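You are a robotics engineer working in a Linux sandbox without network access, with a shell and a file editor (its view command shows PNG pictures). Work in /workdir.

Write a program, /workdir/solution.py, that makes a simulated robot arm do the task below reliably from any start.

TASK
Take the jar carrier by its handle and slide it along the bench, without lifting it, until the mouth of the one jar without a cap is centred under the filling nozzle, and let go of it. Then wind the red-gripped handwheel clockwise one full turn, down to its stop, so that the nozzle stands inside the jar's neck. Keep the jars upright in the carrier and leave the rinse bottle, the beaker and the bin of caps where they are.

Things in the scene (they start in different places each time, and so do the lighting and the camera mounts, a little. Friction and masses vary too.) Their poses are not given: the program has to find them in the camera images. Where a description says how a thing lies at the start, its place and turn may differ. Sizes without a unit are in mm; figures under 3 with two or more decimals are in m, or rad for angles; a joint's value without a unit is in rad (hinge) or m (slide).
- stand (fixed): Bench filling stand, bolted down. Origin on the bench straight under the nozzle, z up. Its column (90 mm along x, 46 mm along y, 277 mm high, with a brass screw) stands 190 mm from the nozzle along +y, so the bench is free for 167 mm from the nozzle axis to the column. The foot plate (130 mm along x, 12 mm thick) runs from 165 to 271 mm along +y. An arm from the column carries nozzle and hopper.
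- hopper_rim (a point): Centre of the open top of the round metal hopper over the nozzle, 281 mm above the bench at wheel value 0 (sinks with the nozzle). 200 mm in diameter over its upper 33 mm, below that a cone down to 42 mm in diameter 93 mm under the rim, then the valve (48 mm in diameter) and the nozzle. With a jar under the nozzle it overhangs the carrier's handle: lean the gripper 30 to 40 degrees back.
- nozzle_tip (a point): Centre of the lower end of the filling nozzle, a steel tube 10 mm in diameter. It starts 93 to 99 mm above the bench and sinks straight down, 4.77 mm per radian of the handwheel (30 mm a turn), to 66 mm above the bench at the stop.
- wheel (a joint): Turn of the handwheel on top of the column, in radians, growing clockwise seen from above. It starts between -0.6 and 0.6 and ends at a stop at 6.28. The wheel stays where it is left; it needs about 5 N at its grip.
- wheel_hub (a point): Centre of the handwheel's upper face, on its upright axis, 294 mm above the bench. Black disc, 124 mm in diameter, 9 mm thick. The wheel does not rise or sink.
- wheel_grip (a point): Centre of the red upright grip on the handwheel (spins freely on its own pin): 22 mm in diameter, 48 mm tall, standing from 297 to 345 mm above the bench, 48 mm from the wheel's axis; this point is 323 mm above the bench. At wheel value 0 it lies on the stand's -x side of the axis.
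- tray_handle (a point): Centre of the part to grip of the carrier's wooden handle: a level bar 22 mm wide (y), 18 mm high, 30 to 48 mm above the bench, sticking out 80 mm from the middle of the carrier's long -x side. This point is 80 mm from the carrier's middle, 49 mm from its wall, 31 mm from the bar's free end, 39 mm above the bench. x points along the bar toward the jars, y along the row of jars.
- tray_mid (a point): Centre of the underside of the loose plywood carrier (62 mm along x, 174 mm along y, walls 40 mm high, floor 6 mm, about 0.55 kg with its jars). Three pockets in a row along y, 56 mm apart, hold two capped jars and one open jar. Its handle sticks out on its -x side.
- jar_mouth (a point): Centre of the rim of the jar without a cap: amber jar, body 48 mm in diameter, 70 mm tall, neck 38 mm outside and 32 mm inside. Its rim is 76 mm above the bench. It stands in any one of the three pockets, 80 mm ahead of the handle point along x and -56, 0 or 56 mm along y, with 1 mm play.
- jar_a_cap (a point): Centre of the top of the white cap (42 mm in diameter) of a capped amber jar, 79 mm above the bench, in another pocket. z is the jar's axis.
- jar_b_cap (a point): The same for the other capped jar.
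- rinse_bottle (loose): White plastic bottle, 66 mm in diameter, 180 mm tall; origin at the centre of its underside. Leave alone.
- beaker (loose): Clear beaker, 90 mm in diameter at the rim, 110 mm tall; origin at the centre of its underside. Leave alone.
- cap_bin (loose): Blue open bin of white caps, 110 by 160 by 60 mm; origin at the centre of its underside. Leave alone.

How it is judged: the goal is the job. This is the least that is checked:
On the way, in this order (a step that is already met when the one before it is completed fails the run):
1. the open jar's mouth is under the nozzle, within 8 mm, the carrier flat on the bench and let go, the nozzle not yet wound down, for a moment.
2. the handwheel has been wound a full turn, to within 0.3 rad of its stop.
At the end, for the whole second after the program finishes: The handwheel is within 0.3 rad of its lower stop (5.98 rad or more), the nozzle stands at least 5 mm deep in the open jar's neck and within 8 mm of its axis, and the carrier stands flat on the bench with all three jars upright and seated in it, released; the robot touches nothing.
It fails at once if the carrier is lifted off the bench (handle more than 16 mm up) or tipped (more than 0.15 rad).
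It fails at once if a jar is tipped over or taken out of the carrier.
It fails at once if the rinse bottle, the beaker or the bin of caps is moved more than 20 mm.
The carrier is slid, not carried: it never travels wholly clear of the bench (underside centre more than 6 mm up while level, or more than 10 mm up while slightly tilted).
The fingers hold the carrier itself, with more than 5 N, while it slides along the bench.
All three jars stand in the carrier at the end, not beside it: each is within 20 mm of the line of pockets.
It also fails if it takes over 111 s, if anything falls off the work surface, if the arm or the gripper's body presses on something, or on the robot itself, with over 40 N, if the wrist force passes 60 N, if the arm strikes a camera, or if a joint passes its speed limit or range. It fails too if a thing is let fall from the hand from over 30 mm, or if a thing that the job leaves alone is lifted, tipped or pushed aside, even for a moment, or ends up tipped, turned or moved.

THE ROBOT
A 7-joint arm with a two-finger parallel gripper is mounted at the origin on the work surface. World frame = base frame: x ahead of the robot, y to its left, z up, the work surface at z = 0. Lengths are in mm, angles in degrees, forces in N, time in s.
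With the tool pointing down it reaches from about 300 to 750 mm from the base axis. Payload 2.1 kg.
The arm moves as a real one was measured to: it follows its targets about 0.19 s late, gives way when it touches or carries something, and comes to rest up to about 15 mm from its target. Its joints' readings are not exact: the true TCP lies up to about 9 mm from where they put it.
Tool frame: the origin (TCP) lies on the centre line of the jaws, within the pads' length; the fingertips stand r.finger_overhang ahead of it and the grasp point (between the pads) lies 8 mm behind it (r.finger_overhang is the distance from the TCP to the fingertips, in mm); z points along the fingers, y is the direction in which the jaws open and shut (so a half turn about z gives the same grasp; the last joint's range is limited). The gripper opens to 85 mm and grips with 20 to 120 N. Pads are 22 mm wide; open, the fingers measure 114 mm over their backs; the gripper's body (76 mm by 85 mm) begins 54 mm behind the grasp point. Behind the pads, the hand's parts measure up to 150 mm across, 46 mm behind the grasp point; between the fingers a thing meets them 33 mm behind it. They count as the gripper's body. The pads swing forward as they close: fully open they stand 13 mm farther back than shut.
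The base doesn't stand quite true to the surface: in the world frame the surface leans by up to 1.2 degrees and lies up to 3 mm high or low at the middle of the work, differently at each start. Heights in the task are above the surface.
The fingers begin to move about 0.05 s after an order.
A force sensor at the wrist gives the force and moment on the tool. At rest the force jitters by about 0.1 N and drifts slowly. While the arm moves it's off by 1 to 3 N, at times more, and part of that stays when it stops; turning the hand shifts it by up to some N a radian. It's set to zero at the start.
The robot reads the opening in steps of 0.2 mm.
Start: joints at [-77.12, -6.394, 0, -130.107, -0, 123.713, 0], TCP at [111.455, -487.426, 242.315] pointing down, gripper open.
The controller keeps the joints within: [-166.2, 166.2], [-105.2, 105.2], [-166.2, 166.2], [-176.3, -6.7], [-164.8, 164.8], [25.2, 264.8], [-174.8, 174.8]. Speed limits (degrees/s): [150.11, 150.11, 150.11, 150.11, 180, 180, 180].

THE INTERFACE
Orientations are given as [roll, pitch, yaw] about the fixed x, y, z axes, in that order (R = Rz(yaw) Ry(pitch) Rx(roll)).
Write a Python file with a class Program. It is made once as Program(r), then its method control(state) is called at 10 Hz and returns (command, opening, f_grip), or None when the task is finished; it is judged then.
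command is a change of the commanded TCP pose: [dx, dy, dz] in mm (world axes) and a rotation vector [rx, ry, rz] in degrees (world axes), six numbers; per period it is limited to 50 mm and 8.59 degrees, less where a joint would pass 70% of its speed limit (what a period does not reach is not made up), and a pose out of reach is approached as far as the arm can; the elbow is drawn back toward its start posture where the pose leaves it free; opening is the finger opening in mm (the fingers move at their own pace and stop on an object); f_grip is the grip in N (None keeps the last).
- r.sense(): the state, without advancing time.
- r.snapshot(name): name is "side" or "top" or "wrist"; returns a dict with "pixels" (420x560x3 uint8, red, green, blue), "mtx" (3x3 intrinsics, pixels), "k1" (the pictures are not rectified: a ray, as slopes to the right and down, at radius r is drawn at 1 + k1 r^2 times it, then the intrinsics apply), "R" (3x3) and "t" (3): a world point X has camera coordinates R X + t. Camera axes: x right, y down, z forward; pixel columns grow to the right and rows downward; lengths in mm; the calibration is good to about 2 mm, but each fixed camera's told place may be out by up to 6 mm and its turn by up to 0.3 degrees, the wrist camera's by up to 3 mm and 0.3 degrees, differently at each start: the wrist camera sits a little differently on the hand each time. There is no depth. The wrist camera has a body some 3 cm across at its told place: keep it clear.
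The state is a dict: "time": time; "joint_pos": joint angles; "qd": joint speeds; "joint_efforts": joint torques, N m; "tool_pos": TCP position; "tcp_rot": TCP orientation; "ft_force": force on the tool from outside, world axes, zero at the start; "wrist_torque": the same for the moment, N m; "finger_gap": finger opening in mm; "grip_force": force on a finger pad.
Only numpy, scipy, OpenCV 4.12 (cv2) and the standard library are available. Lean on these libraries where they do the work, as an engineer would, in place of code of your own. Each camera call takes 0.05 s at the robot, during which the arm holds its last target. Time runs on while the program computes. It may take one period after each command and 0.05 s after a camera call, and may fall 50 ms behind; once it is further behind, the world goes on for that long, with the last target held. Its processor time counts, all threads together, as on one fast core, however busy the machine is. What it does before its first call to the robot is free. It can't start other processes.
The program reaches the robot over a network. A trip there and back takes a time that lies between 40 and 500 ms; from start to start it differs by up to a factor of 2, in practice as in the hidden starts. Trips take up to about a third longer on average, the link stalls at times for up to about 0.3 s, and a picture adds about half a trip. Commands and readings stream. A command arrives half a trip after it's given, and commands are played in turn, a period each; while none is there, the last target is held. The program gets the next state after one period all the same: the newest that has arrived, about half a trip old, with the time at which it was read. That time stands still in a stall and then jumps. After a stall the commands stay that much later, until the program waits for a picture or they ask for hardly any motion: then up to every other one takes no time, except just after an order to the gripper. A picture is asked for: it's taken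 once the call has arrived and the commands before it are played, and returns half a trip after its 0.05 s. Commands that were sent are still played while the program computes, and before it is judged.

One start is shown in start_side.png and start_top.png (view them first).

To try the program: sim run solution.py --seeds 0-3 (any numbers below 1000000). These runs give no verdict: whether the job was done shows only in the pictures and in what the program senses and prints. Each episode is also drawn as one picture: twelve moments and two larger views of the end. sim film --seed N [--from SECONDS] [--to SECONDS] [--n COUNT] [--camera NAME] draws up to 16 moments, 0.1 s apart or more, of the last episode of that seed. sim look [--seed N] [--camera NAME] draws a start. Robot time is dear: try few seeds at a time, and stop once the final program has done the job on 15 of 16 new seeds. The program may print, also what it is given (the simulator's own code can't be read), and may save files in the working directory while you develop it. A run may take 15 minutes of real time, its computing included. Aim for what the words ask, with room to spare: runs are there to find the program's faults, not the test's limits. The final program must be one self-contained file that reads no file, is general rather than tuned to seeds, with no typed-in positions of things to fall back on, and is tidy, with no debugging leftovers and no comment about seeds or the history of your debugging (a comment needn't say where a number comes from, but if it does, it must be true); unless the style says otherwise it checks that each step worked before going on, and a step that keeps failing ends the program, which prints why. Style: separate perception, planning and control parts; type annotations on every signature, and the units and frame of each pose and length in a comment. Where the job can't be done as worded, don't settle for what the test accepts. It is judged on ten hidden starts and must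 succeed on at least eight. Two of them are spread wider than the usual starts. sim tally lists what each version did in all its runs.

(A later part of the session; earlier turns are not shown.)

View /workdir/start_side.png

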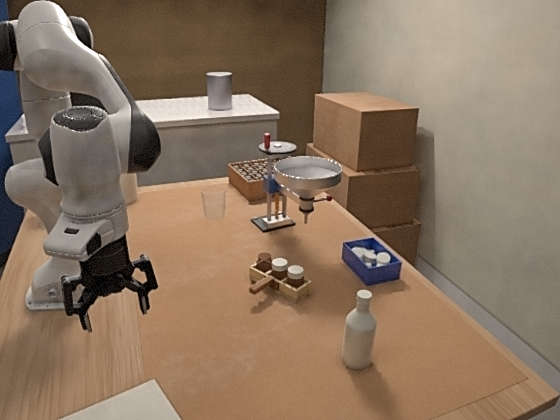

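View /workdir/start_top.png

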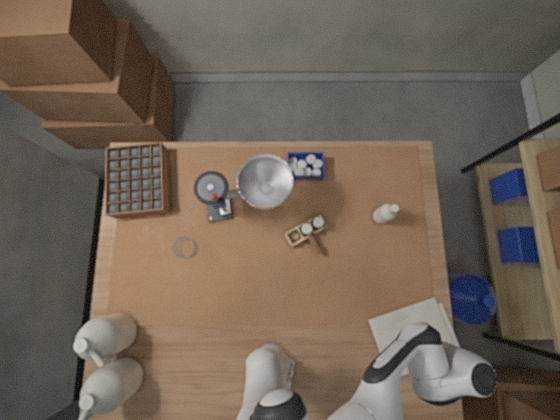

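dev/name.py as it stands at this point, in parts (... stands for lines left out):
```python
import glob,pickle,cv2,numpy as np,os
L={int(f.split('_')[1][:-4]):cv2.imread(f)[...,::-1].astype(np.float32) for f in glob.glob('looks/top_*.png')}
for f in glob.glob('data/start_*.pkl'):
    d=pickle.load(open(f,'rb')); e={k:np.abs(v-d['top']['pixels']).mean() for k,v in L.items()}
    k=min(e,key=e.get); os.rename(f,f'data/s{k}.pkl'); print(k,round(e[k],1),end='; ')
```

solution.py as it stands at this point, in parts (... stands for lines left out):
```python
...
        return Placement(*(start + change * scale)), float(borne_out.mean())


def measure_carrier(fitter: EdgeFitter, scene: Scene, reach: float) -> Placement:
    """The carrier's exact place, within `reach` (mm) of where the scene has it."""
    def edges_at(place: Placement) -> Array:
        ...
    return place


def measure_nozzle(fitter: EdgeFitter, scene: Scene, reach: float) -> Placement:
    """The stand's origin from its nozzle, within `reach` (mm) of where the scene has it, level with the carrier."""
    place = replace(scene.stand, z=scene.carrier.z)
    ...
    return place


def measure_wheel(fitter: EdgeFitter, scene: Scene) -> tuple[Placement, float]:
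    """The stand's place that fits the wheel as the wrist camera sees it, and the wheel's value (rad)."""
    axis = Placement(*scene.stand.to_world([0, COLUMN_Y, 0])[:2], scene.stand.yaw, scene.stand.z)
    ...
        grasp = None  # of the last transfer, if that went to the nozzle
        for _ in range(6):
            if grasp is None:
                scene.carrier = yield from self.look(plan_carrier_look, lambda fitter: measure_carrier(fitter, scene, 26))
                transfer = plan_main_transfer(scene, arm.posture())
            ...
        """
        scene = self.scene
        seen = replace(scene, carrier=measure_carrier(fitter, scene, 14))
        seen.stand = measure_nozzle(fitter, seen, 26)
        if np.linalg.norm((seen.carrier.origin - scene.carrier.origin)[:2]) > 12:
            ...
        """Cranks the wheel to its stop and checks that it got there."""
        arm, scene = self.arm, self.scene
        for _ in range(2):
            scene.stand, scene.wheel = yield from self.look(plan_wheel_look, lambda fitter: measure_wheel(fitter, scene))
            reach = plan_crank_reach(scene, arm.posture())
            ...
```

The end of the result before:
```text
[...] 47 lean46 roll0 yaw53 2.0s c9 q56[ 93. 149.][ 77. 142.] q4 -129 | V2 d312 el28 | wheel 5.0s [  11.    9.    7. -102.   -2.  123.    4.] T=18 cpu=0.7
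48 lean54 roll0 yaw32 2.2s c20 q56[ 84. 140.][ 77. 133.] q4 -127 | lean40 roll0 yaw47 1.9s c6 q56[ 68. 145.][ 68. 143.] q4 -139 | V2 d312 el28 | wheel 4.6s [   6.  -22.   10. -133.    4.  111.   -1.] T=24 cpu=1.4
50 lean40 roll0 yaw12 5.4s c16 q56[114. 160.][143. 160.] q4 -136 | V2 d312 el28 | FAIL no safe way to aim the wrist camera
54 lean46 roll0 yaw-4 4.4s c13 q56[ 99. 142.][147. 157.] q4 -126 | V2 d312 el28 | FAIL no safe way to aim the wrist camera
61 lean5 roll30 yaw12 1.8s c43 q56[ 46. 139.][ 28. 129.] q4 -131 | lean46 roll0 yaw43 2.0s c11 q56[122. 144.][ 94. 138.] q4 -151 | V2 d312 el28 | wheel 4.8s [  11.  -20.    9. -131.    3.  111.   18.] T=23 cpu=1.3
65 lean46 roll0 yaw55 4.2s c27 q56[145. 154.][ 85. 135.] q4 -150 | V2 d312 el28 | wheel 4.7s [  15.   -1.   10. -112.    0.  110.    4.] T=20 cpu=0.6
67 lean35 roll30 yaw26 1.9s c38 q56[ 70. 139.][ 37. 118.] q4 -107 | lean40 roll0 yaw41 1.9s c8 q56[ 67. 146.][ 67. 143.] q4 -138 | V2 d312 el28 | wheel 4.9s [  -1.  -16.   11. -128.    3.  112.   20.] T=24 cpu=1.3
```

```bash
cd /workdir; cat > dev/tail.py <<'E'

import pickle as _pk, time as _tm, copy as _cp
_LOG={'st':[],'meas':[],'shots':[],'ev':[]}
def _plain(x):
    if isinstance(x,Placement): return (x.x,x.y,x.yaw,x.z)
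    return x
def _sc(s): return dict(stand=_plain(s.stand),wheel=s.wheel,carrier=_plain(s.carrier),pocket_y=s.pocket_y,by=[(_plain(b.owner),b.heights,b.half,b.radius,b.centre,b.taper) for b in s.bystanders])
_f=lambda p:f'({p.x:.1f},{p.y:.1f},{np.degrees(p.yaw):.1f}deg,{p.z:.1f})'
_Base=Program
def _wrap(name):
    fn=globals()[name]
    def w(fitter,scene,*a):
        _LOG['meas'].append((name,len(_LOG['shots'])-1,_sc(scene),a))
        try: r=fn(fitter,scene,*a)
        except StepFailed as e: print('  ',name,'FAILED',e); raise
        print(f'  {_P.arm.time:.1f}',name,_f(r) if isinstance(r,Placement) else _f(r[0])+f' {r[1]:.2f}'); return r
    globals()[name]=w
for _n in ('measure_carrier','measure_nozzle','measure_wheel'): _wrap(_n)
class _R:
    def __init__(s,r): s.r=r
    def sense(s): return s.r.sense()
    def snapshot(s,n):
        c=s.r.snapshot(n); _LOG['shots'].append((n,c,s.r.sense())); return c
class Program(_Base):
    def __init__(s,r):
        global _P; _P=s; super().__init__(_R(r)); s.ph=''
    def survey(s):
        super().survey(); c=s.scene; print('  stand',_f(c.stand),f'w {c.wheel:.2f} carrier',_f(c.carrier),c.pocket_y,f'trip {s.arm.trip:.2f}')
    def move_carrier(s,t):
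        print(f'  {s.arm.time:.1f} transfer lean {np.degrees(t.grasp.lean):.0f} roll {np.degrees(t.grasp.roll):.0f} cost {t.cost:.0f} goal',_f(t.goal)); s.ph='reach'
        r=yield from super().move_carrier(t); s.ph='free'; print(f'  {s.arm.time:.1f} left at',_f(s.scene.carrier),r); return r
    def slide(s,*a):
        s.ph='slide'; print(f'  {s.arm.time:.1f} gripped gap',round(s.arm.state['finger_gap'],1),'F',s.arm.force.round(1),'err',(pose_error(s.arm.wanted,s.arm.pose)*[1,1,1,57,57,57]).round(1)); yield from super().slide(*a); s.ph='release'
    def crank(s):
        s.ph='crank'; yield from super().crank(); s.ph='free'; print(f'  {s.arm.time:.1f} cranked to {s.scene.wheel:.2f}')
    def control(s,st):
        r=super().control(st); a=s.arm
        _LOG['st'].append((st,a.wanted.copy(),a.trim.copy(),a.force.copy(),a.joints.copy(),s.ph))
        if r is None:
            for n in ('side','top'): a.robot.snapshot(n)
            _LOG['cam']=s.camera
            _pk.dump(_LOG,open(f'/workdir/data/run_{_tm.time():.2f}.pkl','wb'))
        return r
E
cat > dev/run.sh <<'E'
#!/bin/bash
cd /workdir; cat solution.py dev/tail.py > dev/logged.py; sim run dev/logged.py --seeds $1 | tee -a dev/runs.txt
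python3 - <<'P'
import glob,pickle,cv2,numpy as np,os,re,subprocess
txt=open('dev/runs.txt').read()
for s in set(re.findall(r'seed (\d+):',txt)):
    if not os.path.exists(f'looks/top_{s}.png'): os.rename(subprocess.check_output(['sim','look','--seed',s,'--camera','top'],text=True).split()[1],f'looks/top_{s}.png')
L={int(f.split('_')[1][:-4]):cv2.imread(f)[...,::-1].astype(np.float32) for f in glob.glob('looks/top_*.png')}
for f in sorted(glob.glob('data/run_*.pkl')):
    d=pickle.load(open(f,'rb')); k=min(L,key=lambda k:np.abs(L[k]-d['shots'][0][1]['pixels']).mean())
    if os.path.exists(f'data/r{k}.pkl'): os.rename(f'data/r{k}.pkl',f'data/old{k}_{os.path.getmtime(f):.0f}.pkl')
    os.rename(f,f'data/r{k}.pkl'); pickle.dump({n:c for n,c,_ in d['shots'][:2]},open(f'data/s{k}.pkl','wb'))
P
E
chmod +x dev/run.sh; dev/run.sh 0
```

```text
seed 0: ran (54.2 s, 1.27 s of it while the program computed)
  peaks (forces smoothed over 0.04 s; joint_speed as a share of its limit): {'wrist_N': 15.07, 'joint_speed': 0.37}
  printed:
      stand (620.0,-112.0,-8.0deg,0.0) w 0.46 carrier (592.0,-296.0,4.0deg,0.0) -56.0 trip 0.43
      6.7 measure_carrier (589.1,-300.7,-2.2deg,-0.6)
      6.7 transfer lean 40 roll 0 cost 11 goal (580.6,-72.2,44.8deg,-0.6)
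      13.4 gripped gap 20.9 F [-1.6  0.9  1.3] err [ 0.2  0.1 -1.2  0.2 -0.2  0.1]
      23.4 left at (576.4,-69.8,44.0deg,-0.6) True
      26.2 measure_carrier (572.1,-73.7,43.7deg,-2.5)
      26.2 measure_nozzle (611.5,-115.0,-8.0deg,-2.5)
    26.2 s: the open jar stands 1.1 mm from the nozzle's axis.
      32.2 measure_wheel (622.5,-120.5,-8.0deg,2.8) 0.41
      46.5 cranked to 6.30
      51.1 measure_wheel (622.3,-121.0,-8.0deg,2.5) 6.31
    51.1 s: the wheel stands at 6.31 rad.
seed 0 drawn, picture: /workdir/pics/film_31_0.png
1 run
```

View /workdir/pics/film_31_0.png

```bash
cd /workdir; cat > dev/show.py <<'E'
import sys,pickle; sys.path.insert(0,'.')
from solution import *
import solution as S
def load(k): return pickle.load(open(f'data/r{k}.pkl','rb'))
def scene(d): return Scene(Placement(*d['stand']),d['wheel'],Placement(*d['carrier']),d['pocket_y'],[Solid(Placement(*b[0]),*b[1:]) for b in d['by']])
last={}
orig=EdgeFitter.refine
def refine(self,edges,guess,spread):
    r=orig(self,edges,guess,spread); last.update(edges=edges,place=r[0],sup=r[1]); return r
EdgeFitter.refine=refine
def redo(k,names=None,Z=3,crop=None):
    L=load(k);out={}
    for name,i,sc,a in L['meas']:
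        if names and name not in names: continue
        c=L['shots'][i][1];p=Picture(c);f=EdgeFitter(p,make_pose(p.rotation.T,p.eye)@np.linalg.inv(L['cam']))
        try: r=getattr(S,name)(f,scene(sc),*a)
        except StepFailed as e: r=str(e)
        pl=last['place'];print(k,i,name,f"sup {last['sup']:.2f} n {len(last['edges'])}",np.round([pl.x,pl.y,np.degrees(pl.yaw),pl.z],1),r if isinstance(r,str) else '')
        im=out.setdefault(i,[cv2.resize(c['pixels'][...,::-1],None,fx=Z,fy=Z,interpolation=cv2.INTER_CUBIC),None])
        uv=p.project(pl.to_world(last['edges'][:,:3]))*Z+(Z-1)/2; im[1]=uv.mean(0)
        for u in uv: cv2.circle(im[0],tuple(np.round(u).astype(int)),1,(0,255,0) if name!='measure_nozzle' else (255,255,0),-1)
    return list(out.values())
def crop(im,c,w,h):
    x=int(np.clip(c[0]-w/2,0,im.shape[1]-w));y=int(np.clip(c[1]-h/2,0,im.shape[0]-h));return im[y:y+h,x:x+w]
def sheet(ims,n,f='pics/m0.png'):
    ims=ims+[ims[0]*0]*(-len(ims)%n);cv2.imwrite(f,np.vstack([np.hstack(ims[i:i+n]) for i in range(0,len(ims),n)]))
def trace(k,a=0,b=999,n=3):
    np.set_printoptions(precision=1,suppress=True,linewidth=220)
    for st,w,tr,F,q,ph in load(k)['st'][::n]:
        if a<=st['time']<=b:
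            T=make_pose(Rotation.from_euler('xyz',st['tcp_rot'],degrees=True).as_matrix(),st['tool_pos'])
            print(f"{st['time']:.1f} {ph}",st['tool_pos'],'e',-pose_error(w,T)*[1,1,1,57,57,57],'trim',tr[:3],'F',F,'M',st['wrist_torque'],f"g {st['finger_gap']:.1f} {st['grip_force']:.0f}",st['joint_pos'][4:6])
E
python3 -c "
import sys;sys.path.insert(0,'dev')
from show import *
sheet([crop(im,c,900,800) for im,c in redo(0)],2); trace(0,8,25);trace(0,33,48)"
```

View /workdir/pics/m0.png

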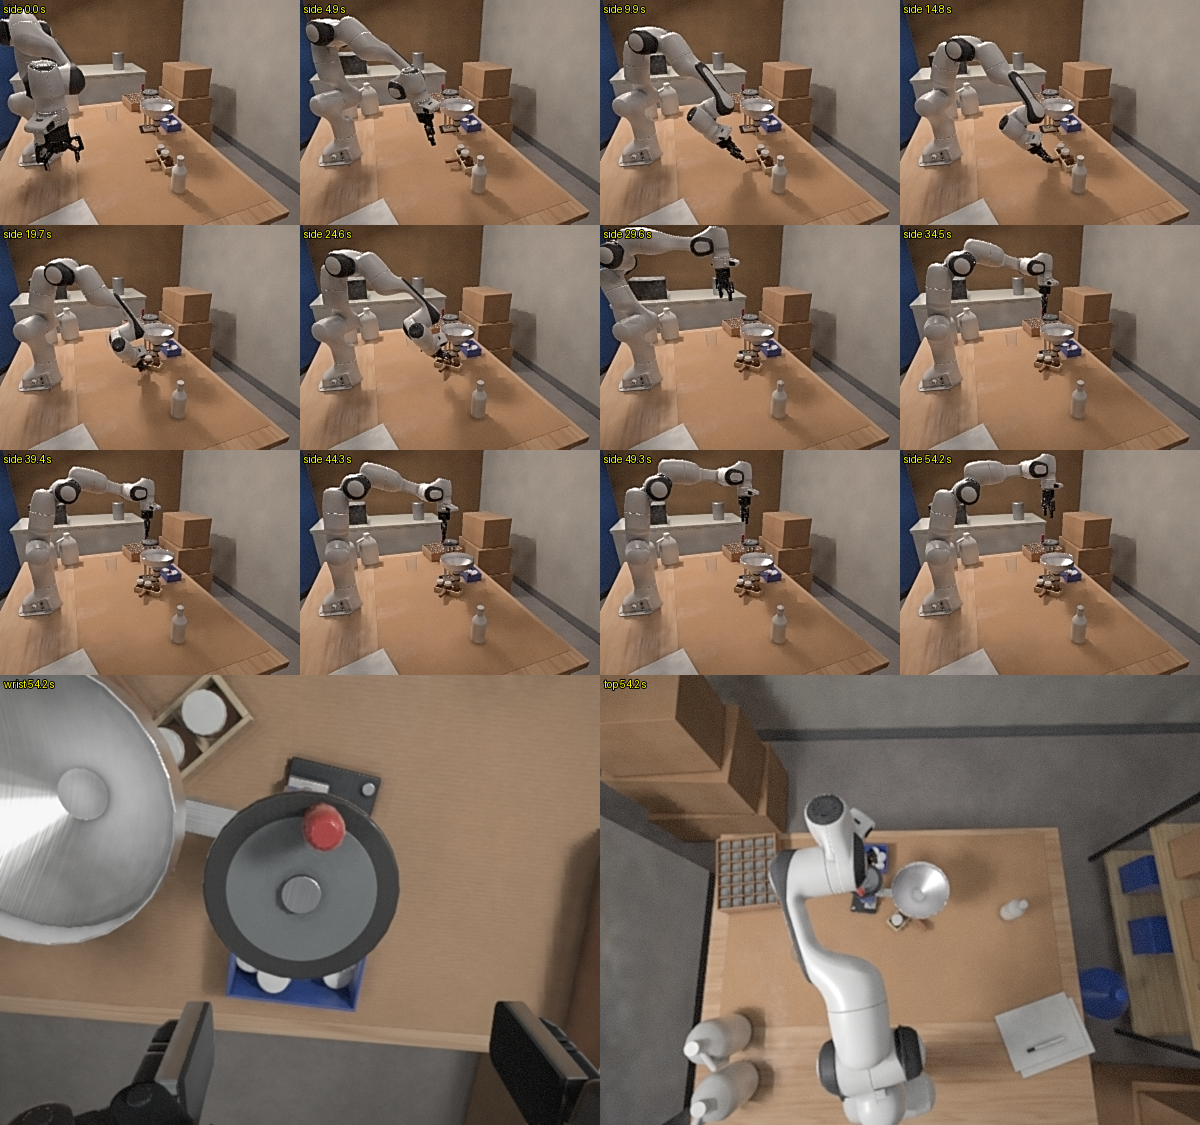

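```text
0 3 measure_carrier sup 0.88 n 223 [ 589.1 -300.7   -2.2   -0.6] 
0 4 measure_carrier sup 0.83 n 225 [572.1 -73.7  43.7  -2.5] 
0 4 measure_nozzle sup 0.76 n 54 [ 611.5 -115.    -8.    -2.5] 
0 5 measure_wheel sup 0.95 n 133 [648.9  67.6  -8.    2.8] 
0 6 measure_wheel sup 0.97 n 135 [648.7  67.1  -8.    2.5] 
8.2 reach [ 494.  -293.3  188. ] e [ 34.5   2.5 -14.2   1.   14.2   4.2] trim [0. 0. 0.] F [-0.4 -0.4 -0.1] M [-0.1  0.6  0. ] g 54.0 0 [ 36.8 154.6]
8.5 reach [ 482.9 -296.   198.8] e [23.4 -0.2 43.8  1.1  9.   2.7] trim [0. 0. 0.] F [-1.1 -0.3  0.2] M [-0.   0.8  0. ] g 54.0 0 [ 49.2 156.5]
8.8 reach [ 468.  -298.1  212.2] e [  8.5  -2.4 120.1   1.1   2.5   0.7] trim [0. 0. 0.] F [-0.6 -0.2 -1. ] M [0.  0.9 0. ] g 54.0 0 [ 64.9 157.3]
9.1 reach [ 460.5 -295.9  209. ] e [ -3.3   0.  128.    1.    0.1   0.2] trim [0. 0. 0.] F [-1.5 -1.2  1.1] M [-0.   0.9  0. ] g 54.0 0 [ 72.8 157.7]
9.4 reach [ 453.5 -286.1  146.4] e [-26.9  10.4  85.1   1.3  -0.2   0.4] trim [0. 0. 0.] F [-0.9  0.2  1.3] M [0.  0.9 0. ] g 54.0 0 [ 91.1 159.2]
9.7 reach [ 450.5 -287.9   89.9] e [-46.3   9.2  48.4   1.    0.6   0.2] trim [0. 0. 0.] F [-0.8 -0.5 -1.5] M [0. 1. 0.] g 54.0 0 [103.9 159.2]
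10.0 reach [ 458.1 -291.2   76.6] e [-43.1   6.2  40.2   0.9   0.6   0.1] trim [0. 0. 0.] F [-1.2  0.1 -1.1] M [0.  0.9 0. ] g 54.0 0 [106.5 159.2]
10.3 reach [ 475.7 -290.    63.3] e [-25.6   7.4  26.9   0.8   0.2   0.2] trim [0. 0. 0.] F [-0.3 -0.6 -0.8] M [0.  0.9 0. ] g 54.0 0 [110.3 159.2]
10.6 reach [ 488.1 -290.3   45.7] e [-13.1   7.1   9.3   0.9   0.4   0.2] trim [0. 0. 0.] F [-0.6 -0.8 -0.5] M [0.  0.9 0. ] g 54.0 0 [112.7 159.2]
10.9 reach [ 496.  -292.9   33.5] e [-5.3  4.5 -2.9  0.7  0.8  0.2] trim [0. 0. 0.] F [-0.6 -0.7 -0.7] M [0.  0.9 0. ] g 54.0 0 [113.8 159.2]
11.2 reach [ 496.  -294.5   34. ] e [-5.3  2.9 -2.4  0.4  0.9  0.1] trim [ 5.3 -2.9  2.4] F [-0.8 -0.2 -0.6] M [0.  0.9 0. ] g 54.0 0 [113.9 159.2]
11.5 reach [ 495.8 -294.9   34.1] e [-5.4  2.5 -2.3  0.2  1.   0.1] trim [ 5.3 -2.9  2.4] F [-0.9 -0.5 -0.5] M [0.  0.9 0. ] g 54.0 0 [114.  159.2]
11.8 reach [ 495.6 -295.2   34.2] e [-5.6  2.2 -2.2  0.1  1.1  0.2] trim [ 5.3 -2.9  2.4] F [-0.7 -0.6 -0.5] M [0.  0.9 0. ] g 54.0 0 [114.  159.2]
12.1 reach [ 499.4 -296.7   36.9] e [-1.8  0.7  0.5  0.   0.4 -0.2] trim [ 5.3 -2.9  2.4] F [-0.4 -0.5 -0.7] M [ 0.   0.9 -0. ] g 54.0 0 [114.9 158.7]
12.4 reach [ 500.4 -297.3   37.6] e [-0.8  0.   1.2 -0.1  0.2 -0.2] trim [ 5.3 -2.9  2.4] F [-0.2  0.1 -0. ] M [0.  0.9 0. ] g 54.0 0 [115.1 158.5]
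12.7 reach [ 500.4 -297.4   37.3] e [-0.8 -0.1  1.  -0.1  0.2 -0.2] trim [ 5.3 -2.9  2.4] F [ 0.  -0.   0.1] M [0.  0.9 0. ] g 54.0 0 [115.1 158.4]
13.0 reach [ 500.5 -297.6   37.4] e [-0.7 -0.2  1.  -0.2  0.2 -0.1] trim [ 5.3 -2.9  2.4] F [ 0.2 -0.2  0. ] M [ 0.   0.9 -0. ] g 50.5 0 [115.1 158.3]
13.3 reach [ 501.  -297.5   37.6] e [-0.2 -0.1  1.2 -0.2  0.2 -0.1] trim [ 5.3 -2.9  2.4] F [-1.3  0.5  1.3] M [0.3 1.  0.1] g 20.9 60 [115.2 158.1]
13.6 slide [ 501.  -297.5   37.6] e [-0.7 -5.   1.2 -0.3  0.2 -1.5] trim [ 5.3 -2.9  1.8] F [-1.6  0.8  1.3] M [0.4 1.1 0.2] g 20.9 60 [115.2 158.1]
13.9 slide [ 501.1 -297.6   37.6] e [ -2.  -18.3   1.2  -0.3   0.2  -5.2] trim [ 5.3 -2.9  1.2] F [-1.7  0.9  1.5] M [0.5 1.1 0.2] g 20.9 60 [115.2 158. ]
14.2 slide [ 501.2 -297.7   37.6] e [ -3.9 -37.7   1.2  -0.3   0.1 -10.7] trim [ 5.3 -2.9  0.7] F [-1.9  0.5  1.5] M [0.5 1.1 0.2] g 20.9 60 [115.2 157.9]
14.5 slide [ 501.7 -297.3   37.6] e [ -5.8 -60.7   1.2  -0.3  -0.  -17.2] trim [ 5.3 -2.9  0.1] F [-1.1 -1.7  0.9] M [-0.1  1.2 -0.4] g 20.9 60 [115.2 157.7]
14.8 slide [ 506.7 -289.6   37.1] e [ -3.4 -78.    0.8  -0.3  -0.5 -21.2] trim [ 5.3 -2.9 -0.7] F [-0.8 -2.4  0.4] M [-0.1  0.9 -0.5] g 20.9 60 [112.8 156.1]
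15.1 slide [ 512.6 -275.9   36.7] e [ -0.  -89.    0.3  -0.3  -0.8 -23.4] trim [ 5.3 -2.9 -1. ] F [ 0.  -3.2  3.5] M [-0.1  0.4 -0.7] g 20.9 60 [108.7 153.9]
15.4 slide [ 520.2 -253.2   36.6] e [  5.2 -88.6   0.3  -0.2  -1.  -23. ] trim [ 5.3 -2.9 -1. ] F [ 1.1 -3.9  4. ] M [-0.1  0.1 -0.8] g 20.9 60 [103.2 151.5]
15.7 slide [ 524.9 -228.7   36.9] e [  8.1 -81.6   0.5  -0.2  -1.  -21.5] trim [ 5.3 -2.9 -0.9] F [ 1.7 -4.   5.4] M [-0.1  0.1 -0.8] g 20.9 60 [ 98.1 149.5]
16.0 slide [ 529.3 -201.1   37.3] e [ 11.4 -64.7   1.   -0.2  -1.  -17.1] trim [ 5.3 -2.9 -0.7] F [ 1.4 -4.6  5. ] M [ 0.   0.  -0.8] g 20.9 60 [ 92.2 147.5]
16.3 slide [ 532.3 -176.4   37.7] e [ 14.3 -42.2   1.4  -0.3  -1.  -11.1] trim [ 5.3 -2.9 -0.5] F [ 2.2 -4.4  5.3] M [ 0.1  0.  -0.8] g 20.9 60 [ 87.  145.7]
16.6 slide [ 533.2 -160.4   38. ] e [ 15.2 -26.2   1.6  -0.3  -0.9  -6.8] trim [ 5.3 -2.9 -0.2] F [ 1.4 -4.1  5.4] M [ 0.1  0.  -0.8] g 20.9 60 [ 83.6 144.7]
16.9 slide [ 533.5 -148.1   38.2] e [ 15.4 -13.9   1.8  -0.3  -0.9  -3.5] trim [ 5.3 -2.9  0.1] F [ 2.3 -3.7  5.3] M [ 0.1  0.  -0.8] g 20.9 60 [ 80.9 144.1]
17.2 slide [ 533.5 -145.1   38.4] e [ 15.5 -10.9   2.1  -0.3  -0.9  -2.7] trim [-11.3  12.7   0.3] F [ 2.  -3.1  3.6] M [-0.1  0.3 -0.7] g 20.9 60 [ 80.1 144.1]
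17.5 slide [ 533.  -143.7   38.4] e [14.9 -9.5  2.  -0.1 -0.9 -2.4] trim [-11.3  12.7  -0. ] F [ 1.9 -2.5  2.3] M [-0.3  0.4 -0.6] g 20.9 60 [ 79.7 144.1]
17.8 slide [ 532.2 -142.5   38.2] e [14.1 -8.3  1.8  0.  -0.9 -2.2] trim [-11.3  12.7  -0.4] F [ 1.8 -2.6  2.1] M [-0.4  0.5 -0.6] g 20.9 60 [ 79.4 144.1]
18.1 slide [ 523.7 -132.4   37.5] e [ 5.6  1.8  1.1  0.5 -0.8 -1.6] trim [-11.3  12.7  -0.4] F [ 1.2 -2.8  4.1] M [-0.2 -0.1 -0.7] g 20.9 60 [ 79.9 144.1]
18.3 slide [ 518.1 -126.5   37.7] e [ 0.   7.7  1.3  0.6 -0.7 -1. ] trim [-11.3  12.7  -0.5] F [ 2.2 -2.3  3.5] M [-0.4  0.  -0.7] g 20.9 60 [ 80.  144.1]
18.7 slide [ 517.  -125.6   37.6] e [-1.1  8.6  1.3  0.7 -0.8 -0.9] trim [-10.9   5.7  -0.7] F [ 2.4 -2.5  3.1] M [-0.4  0.  -0.7] g 20.9 60 [ 80.  144.1]
19.0 slide [ 516.8 -125.5   37.6] e [-1.3  8.7  1.2  0.7 -0.8 -0.9] trim [-10.9   5.7  -0.9] F [ 2.3 -2.6  2.8] M [-0.4  0.  -0.7] g 20.9 60 [ 80.  144.1]
19.3 slide [ 516.7 -125.4   37.6] e [-1.4  8.8  1.2  0.7 -0.8 -0.9] trim [-10.9   5.7  -1.1] F [ 2.3 -2.3  2.9] M [-0.4  0.1 -0.6] g 20.9 60 [ 80.  144.2]
19.6 slide [ 516.3 -125.7   37.5] e [-1.8  8.5  1.1  0.8 -0.9 -0.9] trim [-9.9 -1.3 -1.5] F [2.3 0.3 2.1] M [-0.   0.2 -0.3] g 20.9 60 [ 80.  144.2]
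19.9 slide [ 515.9 -125.8   37.5] e [-2.2  8.4  1.1  0.8 -0.9 -1. ] trim [-9.9 -1.3 -2. ] F [ 2.3 -0.   1.8] M [-0.1  0.2 -0.3] g 20.9 60 [ 80.  144.2]
20.2 slide [ 515.2 -126.8   37.3] e [-2.9  7.4  1.   0.8 -0.9 -0.9] trim [-9.9 -1.3 -2.4] F [1.2 1.6 2.9] M [0.5 0.2 0.1] g 20.9 60 [ 79.9 144.2]
20.5 slide [ 514.7 -128.2   37.4] e [-3.4  6.   1.1  0.7 -0.9 -0.9] trim [-7.1 -6.  -2.6] F [1.2 1.6 2.4] M [0.4 0.4 0.2] g 20.9 60 [ 79.6 144.2]
20.8 slide [ 514.3 -128.9   37.5] e [-3.8  5.3  1.1  0.8 -0.9 -0.9] trim [-7.1 -6.  -3.1] F [1.2 1.3 1.9] M [0.2 0.5 0.1] g 20.9 60 [ 79.5 144.2]
21.1 slide [ 514.  -129.2   37.5] e [-4.1  5.   1.1  0.8 -0.9 -0.9] trim [-7.1 -6.  -3.6] F [1.4 1.1 1.4] M [0.  0.5 0.1] g 20.9 60 [ 79.4 144.2]
21.4 release [ 513.  -131.1   37.4] e [-5.1  3.1  1.   0.7 -0.9 -0.7] trim [-7.1 -6.  -3.8] F [1.3 1.9 2.8] M [0.5 0.4 0.1] g 20.9 60 [ 78.9 144.2]
21.7 release [ 512.8 -131.6   37.5] e [-5.3  2.6  1.1  0.7 -0.9 -0.7] trim [-7.1 -6.  -3.8] F [1.2 1.7 2.1] M [0.3 0.4 0.1] g 20.9 60 [ 78.8 144.2]
22.0 release [ 512.6 -131.8   37.4] e [-5.5  2.4  1.   0.8 -0.9 -0.7] trim [-7.1 -6.  -3.8] F [1.4 1.4 2.2] M [0.2 0.4 0. ] g 20.9 60 [ 78.7 144.2]
22.1 release [ 512.  -132.7   36.7] e [-6.1  1.5  0.3  0.6 -0.9 -0.7] trim [-7.1 -6.  -3.8] F [ 0.1 -0.3 -0.1] M [-0.6  0.7  0. ] g 30.4 0 [ 78.5 144.3]
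22.6 release [ 508.8 -136.5   33.4] e [ -2.9   4.1 -13.8   0.5  -0.7  -0.7] trim [-4.3 -3.7 -2.3] F [-0.2 -0.6  0.3] M [-0.6  0.7  0. ] g 54.0 0 [ 78.2 144.3]
22.9 release [ 509.  -136.1   33.5] e [ 10.1  17.2 -35.2   0.5  -0.7  -0.6] trim [-2.7 -2.3 -1.4] F [ 0.  -0.4  0.2] M [-0.7  0.7  0. ] g 54.0 0 [ 78.2 144.4]
23.2 release [ 509.  -136.2   33.6] e [ 19.7  26.6 -51.2   0.5  -0.7  -0.6] trim [-1.6 -1.4 -0.9] F [-0.  -0.5  0.1] M [-0.6  0.7  0. ] g 54.0 0 [ 78.1 144.4]
23.5 free [ 507.  -139.9   34.1] e [ 14.4  26.4 -77.6  -0.7   0.2   0.3] trim [-1.  -0.9 -0.5] F [-0.1  0.6 -0.5] M [-0.6  0.7  0. ] g 54.0 0 [ 76.6 144.4]
23.8 free [ 505.9 -155.1   49.6] e [   2.3   18.3 -127.6   -3.5    2.2    0.5] trim [-0.6 -0.5 -0.3] F [ 1.1  0.1 -0.3] M [-0.6  0.7  0. ] g 54.0 0 [ 73.2 144. ]
24.1 free [ 498.5 -165.5   69.2] e [  -6.3    8.6 -115.4   -3.8    2.3    0.4] trim [-0.5 -0.4 -0.3] F [-0.5 -0.3 -0.4] M [-0.6  0.7  0. ] g 54.0 0 [ 70.3 142.1]
24.4 free [ 496.3 -167.4   92.4] e [ -8.5   6.8 -92.2  -2.8   2.2   0.5] trim [-0.5 -0.4 -0.3] F [-0.8 -0.9 -0.5] M [-0.7  0.8  0. ] g 85.1 0 [ 67.7 139.4]
24.7 free [ 505.7 -173.1  144.4] e [  0.9   1.1 -40.2  -1.5   0.5   0.1] trim [-0.5 -0.4 -0.3] F [-0.9  0.2  0.7] M [-0.7  0.7 -0. ] g 85.1 0 [ 64.5 134.6]
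33.0 free [633.   87.8 446.2] e [25.1 -4.8 55.3 -0.5 -0.5 19.8] trim [-0. -0. -0.] F [-0.3 -0.1  1.3] M [-0.   0.1  0. ] g 66.0 0 [-4.8 87.3]
33.3 free [627.3  90.  421. ] e [19.4 -2.5 51.2 -0.3  0.7 11.8] trim [-0. -0. -0.] F [ 0.8 -0.4  0.2] M [0. 0. 0.] g 66.0 0 [-3.6 90.1]
33.5 free [620.8  91.9 398.2] e [12.9 -0.7 56.4 -0.5  1.   4.9] trim [-0. -0. -0.] F [-0.3 -0.5  0.9] M [0. 0. 0.] g 66.0 0 [-3.  93.9]
33.9 free [613.1  90.5 381.8] e [ 5.1 -2.1 54.  -0.7  1.   1. ] trim [-0. -0. -0.] F [ 0.2 -0.1  1.9] M [0. 0. 0.] g 66.0 0 [-2.5 97.1]
34.2 free [613.2  90.1 362.4] e [ 5.2 -2.5 34.7 -0.7  0.9  0.8] trim [-0. -0. -0.] F [-0.6 -0.5  0.7] M [0. 0. 0.] g 66.0 0 [ -2.3 100.1]
34.4 free [612.5  90.  340.1] e [ 4.6 -2.6 12.4 -0.7  1.   0.8] trim [-0. -0. -0.] F [-1.  -0.5  0.3] M [0. 0. 0.] g 66.0 0 [ -2.2 103.2]
34.8 free [611.1  89.7 321.8] e [ 3.2 -2.9 -6.  -0.8  1.1  0.7] trim [-0. -0. -0.] F [-0.1  0.2  0.5] M [ 0.  0. -0.] g 66.0 0 [ -2.1 105.7]
35.1 free [611.2  89.7 322.5] e [ 3.3 -2.9 -5.3 -0.8  1.   0.6] trim [-3.3  2.9  5.9] F [ 0.1 -0.1  0.7] M [0. 0. 0.] g 66.0 0 [ -1.9 105.8]
35.4 free [611.2  89.7 322.5] e [ 3.3 -2.9 -5.3 -0.8  1.   0.6] trim [-3.3  2.9  5.9] F [0.  0.2 0.9] M [0. 0. 0.] g 66.0 0 [ -1.9 105.8]
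35.7 free [611.8  91.2 323.6] e [ 3.9 -1.3 -4.1 -0.4  0.6  0.4] trim [-3.3  2.9  5.9] F [0.5 0.2 0.3] M [0. 0. 0.] g 66.0 0 [ -1.4 106.2]
36.0 free [608.3  92.7 329.8] e [ 0.4  0.1  2.1 -0.1 -0.1  0.1] trim [-3.3  2.9  5.9] F [-0.1 -0.1  1. ] M [0.  0.1 0. ] g 66.0 0 [ -0.9 106.7]
36.3 free [607.7  92.3 328.9] e [-0.3 -0.3  1.2 -0.1 -0.1  0. ] trim [-3.3  2.9  5.9] F [ 0.1 -0.1 -0.2] M [0.  0.1 0. ] g 66.0 0 [ -0.9 106.9]
36.6 free [607.7  92.3 328.8] e [-0.3 -0.2  1.  -0.1 -0.1  0. ] trim [-3.3  2.9  5.9] F [ 0.1  0.  -0.2] M [0.  0.1 0. ] g 66.0 0 [ -0.8 106.9]
36.9 free [607.7  92.3 328.8] e [-0.2 -0.2  1.  -0.1 -0.1 -0. ] trim [-3.3  2.9  5.9] F [ 0.1  0.  -0.2] M [0.  0.1 0. ] g 42.8 0 [ -0.8 106.9]
37.2 free [607.7  91.9 329.1] e [-0.2 -0.7  1.3 -0.  -0.1 -0.1] trim [-3.3  2.9  5.9] F [ 0.  -0.1 -0.4] M [-0.  0.  0.] g 20.5 42 [ -0.6 107. ]
37.4 crank [607.7  91.9 329. ] e [-3.5 -5.4  1.3 -0.  -0.1 -0.1] trim [-3.3  2.9  5.9] F [ 0.2 -0.4  0.5] M [-0.1  0.   0. ] g 20.5 42 [ -0.6 107. ]
37.8 crank [607.7  91.9 329. ] e [-13.5 -14.9   1.3  -0.1  -0.1  -0.1] trim [-3.3  2.9  6. ] F [ 0.1 -0.3  0.5] M [-0.  0.  0.] g 20.5 42 [ -0.6 107. ]
38.1 crank [607.7  91.9 329. ] e [-27.7 -21.8   1.3  -0.1  -0.1  -0.1] trim [-3.3  2.9  6.1] F [ 0.1 -0.5  0.7] M [-0.1  0.   0. ] g 20.5 42 [ -0.6 107. ]
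38.4 crank [607.7  92.2 329. ] e [-43.4 -23.4   1.3  -0.2  -0.2  -0.1] trim [-3.3  2.9  6.2] F [ 0.2 -3.3  1.1] M [-0.8  0.1  0. ] g 20.5 42 [ -0.6 107. ]
38.7 crank [610.2  95.7 329.2] e [-56.3 -16.5   1.4  -0.1  -0.3  -0.2] trim [-3.3  2.9  6.2] F [-2.3 -4.1 -0.3] M [-1.1  0.9  0. ] g 20.5 42 [ -0.6 107. ]
39.0 crank [621.2 106.4 329.3] e [-58.9   2.3   1.5   0.   -0.6  -0.1] trim [-3.3  2.9  6.3] F [-4.4 -2.2  0.7] M [-0.7  1.4  0. ] g 20.5 42 [ -0.6 106.6]
39.3 crank [634.9 113.  329.3] e [-55.3  20.9   1.6   0.1  -0.4   0.1] trim [-3.3  2.9  6.4] F [-5.6  0.3  0.5] M [-0.   1.6  0. ] g 20.5 42 [ -0.6 105.2]
39.6 crank [647.6 115.  329.3] e [-48.3  37.6   1.6   0.3  -0.4  -0. ] trim [-3.3  2.9  6.5] F [-5.4  2.1  0.6] M [0.4 1.5 0. ] g 20.5 42 [ -0.6 104.1]
39.9 crank [665.1 112.1 329.3] e [-31.5  50.5   1.5   0.4  -0.6  -0.7] trim [-3.3  2.9  6.6] F [-3.5  3.6  0.7] M [0.7 1.3 0. ] g 20.5 43 [ -0.3 102.8]
40.2 crank [677.9 105.  329.2] e [-14.2  58.4   1.5   0.5  -0.9  -1. ] trim [-3.3  2.9  6.6] F [-2.7  5.1  0.8] M [1.1 0.9 0. ] g 20.5 43 [ -0.1 102.1]
40.5 crank [688.3  93.4 329.1] e [ 5.4 59.7  1.4  0.7 -1.4 -0.9] trim [-3.3  2.9  6.7] F [1.3 6.4 0.3] M [ 1.4  0.1 -0. ] g 20.5 43 [  0.2 102. ]
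40.8 crank [694.   80.5 329. ] e [24.  56.   1.2  0.8 -1.6 -0.9] trim [-3.3  2.9  6.5] F [ 6.5  7.1 -1.5] M [ 1.5 -1.3 -0. ] g 20.5 43 [  0.4 102. ]
41.1 crank [696.4  62.9 328.8] e [41.4 42.9  1.   0.6 -1.8 -1. ] trim [-3.3  2.9  6.4] F [-0.6  5.   2.3] M [1.  0.6 0. ] g 20.5 43 [  0.4 102.1]
41.4 crank [691.6  46.1 328.6] e [52.4 25.5  0.9  0.4 -1.4 -1.1] trim [-3.3  2.9  6.4] F [ 4.9  3.4 -1.1] M [ 0.7 -0.9 -0. ] g 20.5 43 [  0.4 102.2]
41.7 crank [683.1  33.9 328.5] e [58.6  7.6  0.7  0.3 -1.4 -1.2] trim [-3.3  2.9  6.2] F [ 5.4  1.2 -1.4] M [ 0.2 -1.1 -0. ] g 20.5 42 [  0.4 103.2]
42.0 crank [670.6  24.5 328.4] e [ 58.2 -12.    0.7   0.2  -1.4  -1.3] trim [-3.3  2.9  6. ] F [ 6.2 -1.  -1.7] M [-0.4 -1.3 -0. ] g 20.5 42 [  0.4 104.7]
42.2 crank [656.6  19.8 328.4] e [ 52.3 -30.    0.6   0.2  -1.3  -1.5] trim [-3.3  2.9  5.8] F [ 6.7 -3.  -0.8] M [-1.1 -1.2 -0. ] g 20.5 42 [  0.4 105.8]
42.6 crank [635.2  20.8 328.3] e [ 33.9 -40.4   0.6   0.3  -0.9  -1.3] trim [-3.3  2.9  5.6] F [ 4.6 -3.4 -1. ] M [-1.1 -0.9 -0. ] g 20.5 42 [  0.4 106.9]
42.9 crank [621.3  27.5 328.4] e [ 20.3 -41.4   0.6   0.3  -0.6  -0.7] trim [-3.3  2.9  5.4] F [ 3.1 -4.  -1.6] M [-1.5 -0.6 -0. ] g 20.5 42 [  0.4 107.4]
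43.2 crank [611.3  36.9 328.5] e [  9.9 -37.    0.7   0.4  -0.3  -0.5] trim [-3.3  2.9  5.4] F [ 2.1 -4.4 -1.1] M [-1.6 -0.3  0. ] g 20.5 42 [  0.4 107.5]
43.5 crank [604.2  49.2 328.6] e [  2.1 -29.    0.8   0.4  -0.1  -0.5] trim [-3.3  2.9  5.3] F [ 0.4 -4.6 -0.5] M [-1.5 -0.   0. ] g 20.5 42 [  0.3 107.5]
43.8 crank [601.4  59.5 328.7] e [ -1.8 -22.9   0.9   0.4  -0.   -0.4] trim [-3.3  2.9  5.4] F [-0.6 -4.4  0.7] M [-1.4  0.3  0. ] g 20.5 43 [  0.3 107.5]
44.1 crank [600.8  65.1 328.7] e [ -4.  -21.3   1.    0.4   0.   -0.4] trim [-3.3  2.9  5.5] F [ 0.5 -4.   0.6] M [-1.3 -0.   0. ] g 20.5 43 [  0.3 107.5]
44.3 crank [600.7  67.9 328.8] e [ -5.9 -22.4   1.    0.4  -0.1  -0.4] trim [-3.3  2.9  5.4] F [ 1.  -3.6 -0.8] M [-1.3 -0.2  0. ] g 20.5 42 [  0.3 107.6]
44.7 crank [601.   72.9 328.9] e [ -7.8 -21.1   1.2   0.5  -0.2  -0.5] trim [-3.3  2.9  5.1] F [ 2.2 -4.1 -2.2] M [-1.3 -0.4  0. ] g 20.5 42 [  0.3 107.8]
45.0 crank [601.2  74.4 328.9] e [-10.2 -23.1   1.2   0.3  -0.3  -0.5] trim [-3.3  2.9  4.9] F [ 2.  -5.1 -1.4] M [-1.6 -0.4  0. ] g 20.5 42 [  0.2 107.9]
45.3 crank [601.2  74.6 328.9] e [-13.  -26.1   1.2   0.1  -0.3  -0.5] trim [-3.3  2.9  4.7] F [ 1.5 -6.5 -0.8] M [-1.9 -0.3  0. ] g 20.5 42 [ -0.  107.9]
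45.6 crank [601.3  74.8 328.9] e [-16.  -29.    1.2  -0.   -0.4  -0.6] trim [-3.3  2.9  4.7] F [ 0.2 -8.2 -0. ] M [-2.2  0.   0. ] g 20.5 42 [ -0.2 107.9]
45.9 crank [601.5  75.  329. ] e [-19.2 -31.5   1.2  -0.3  -0.4  -0.6] trim [-3.3  2.9  4.8] F [-3.1 -9.8  1.1] M [-2.7  0.9  0.1] g 20.5 43 [ -0.5 107.9]
46.2 crank [601.6  75.2 329. ] e [ -7.6 -19.5   1.2  -0.4  -0.4  -0.7] trim [-2.   1.8  3. ] F [ -5.1 -11.2   1.8] M [-3.   1.5  0.1] g 20.5 43 [ -0.7 107.8]
46.5 free [601.8  75.3 329. ] e [-0.7 -4.5  1.2 -0.6 -0.1 -0.7] trim [-1.5  1.3  2.1] F [ -6.6 -12.1   1.7] M [-3.2  1.9  0.1] g 20.5 43 [ -0.8 107.3]
46.8 free [601.9  75.3 328.9] e [-0.6 -4.4  1.2 -0.8  0.4 -0.7] trim [-1.5  1.3  2.1] F [ -7.5 -12.4   2.7] M [-3.1  2.   0.1] g 20.5 43 [ -0.9 106.6]
47.0 free [601.8  74.9 328.9] e [-0.6 -4.9  1.1 -0.8  0.4 -0.7] trim [-1.5  1.3  2.1] F [-6.8 -7.5  3.3] M [-1.8  1.8  0.1] g 20.5 43 [ -0.9 106.6]
47.4 free [601.1  76.9 327.1] e [-1.4 -2.8 -7.4 -0.7  0.4 -0.7] trim [-1.1  0.9  1.5] F [0.1 0.1 0. ] M [0.  0.1 0. ] g 53.8 0 [ -0.8 106.8]
47.7 free [601.1  77.3 327.1] e [ -1.3  -2.4 -33.1  -0.7   0.4  -0.6] trim [-0.6  0.6  0.9] F [-0.1 -0.1 -0.2] M [0.  0.1 0. ] g 54.0 0 [ -0.8 106.8]
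48.0 free [601.1  77.3 327.1] e [ -1.3  -2.4 -58.9  -0.7   0.4  -0.6] trim [-0.4  0.3  0.6] F [ 0.  -0.1 -0.1] M [0.  0.1 0. ] g 54.0 0 [ -0.8 106.8]
```

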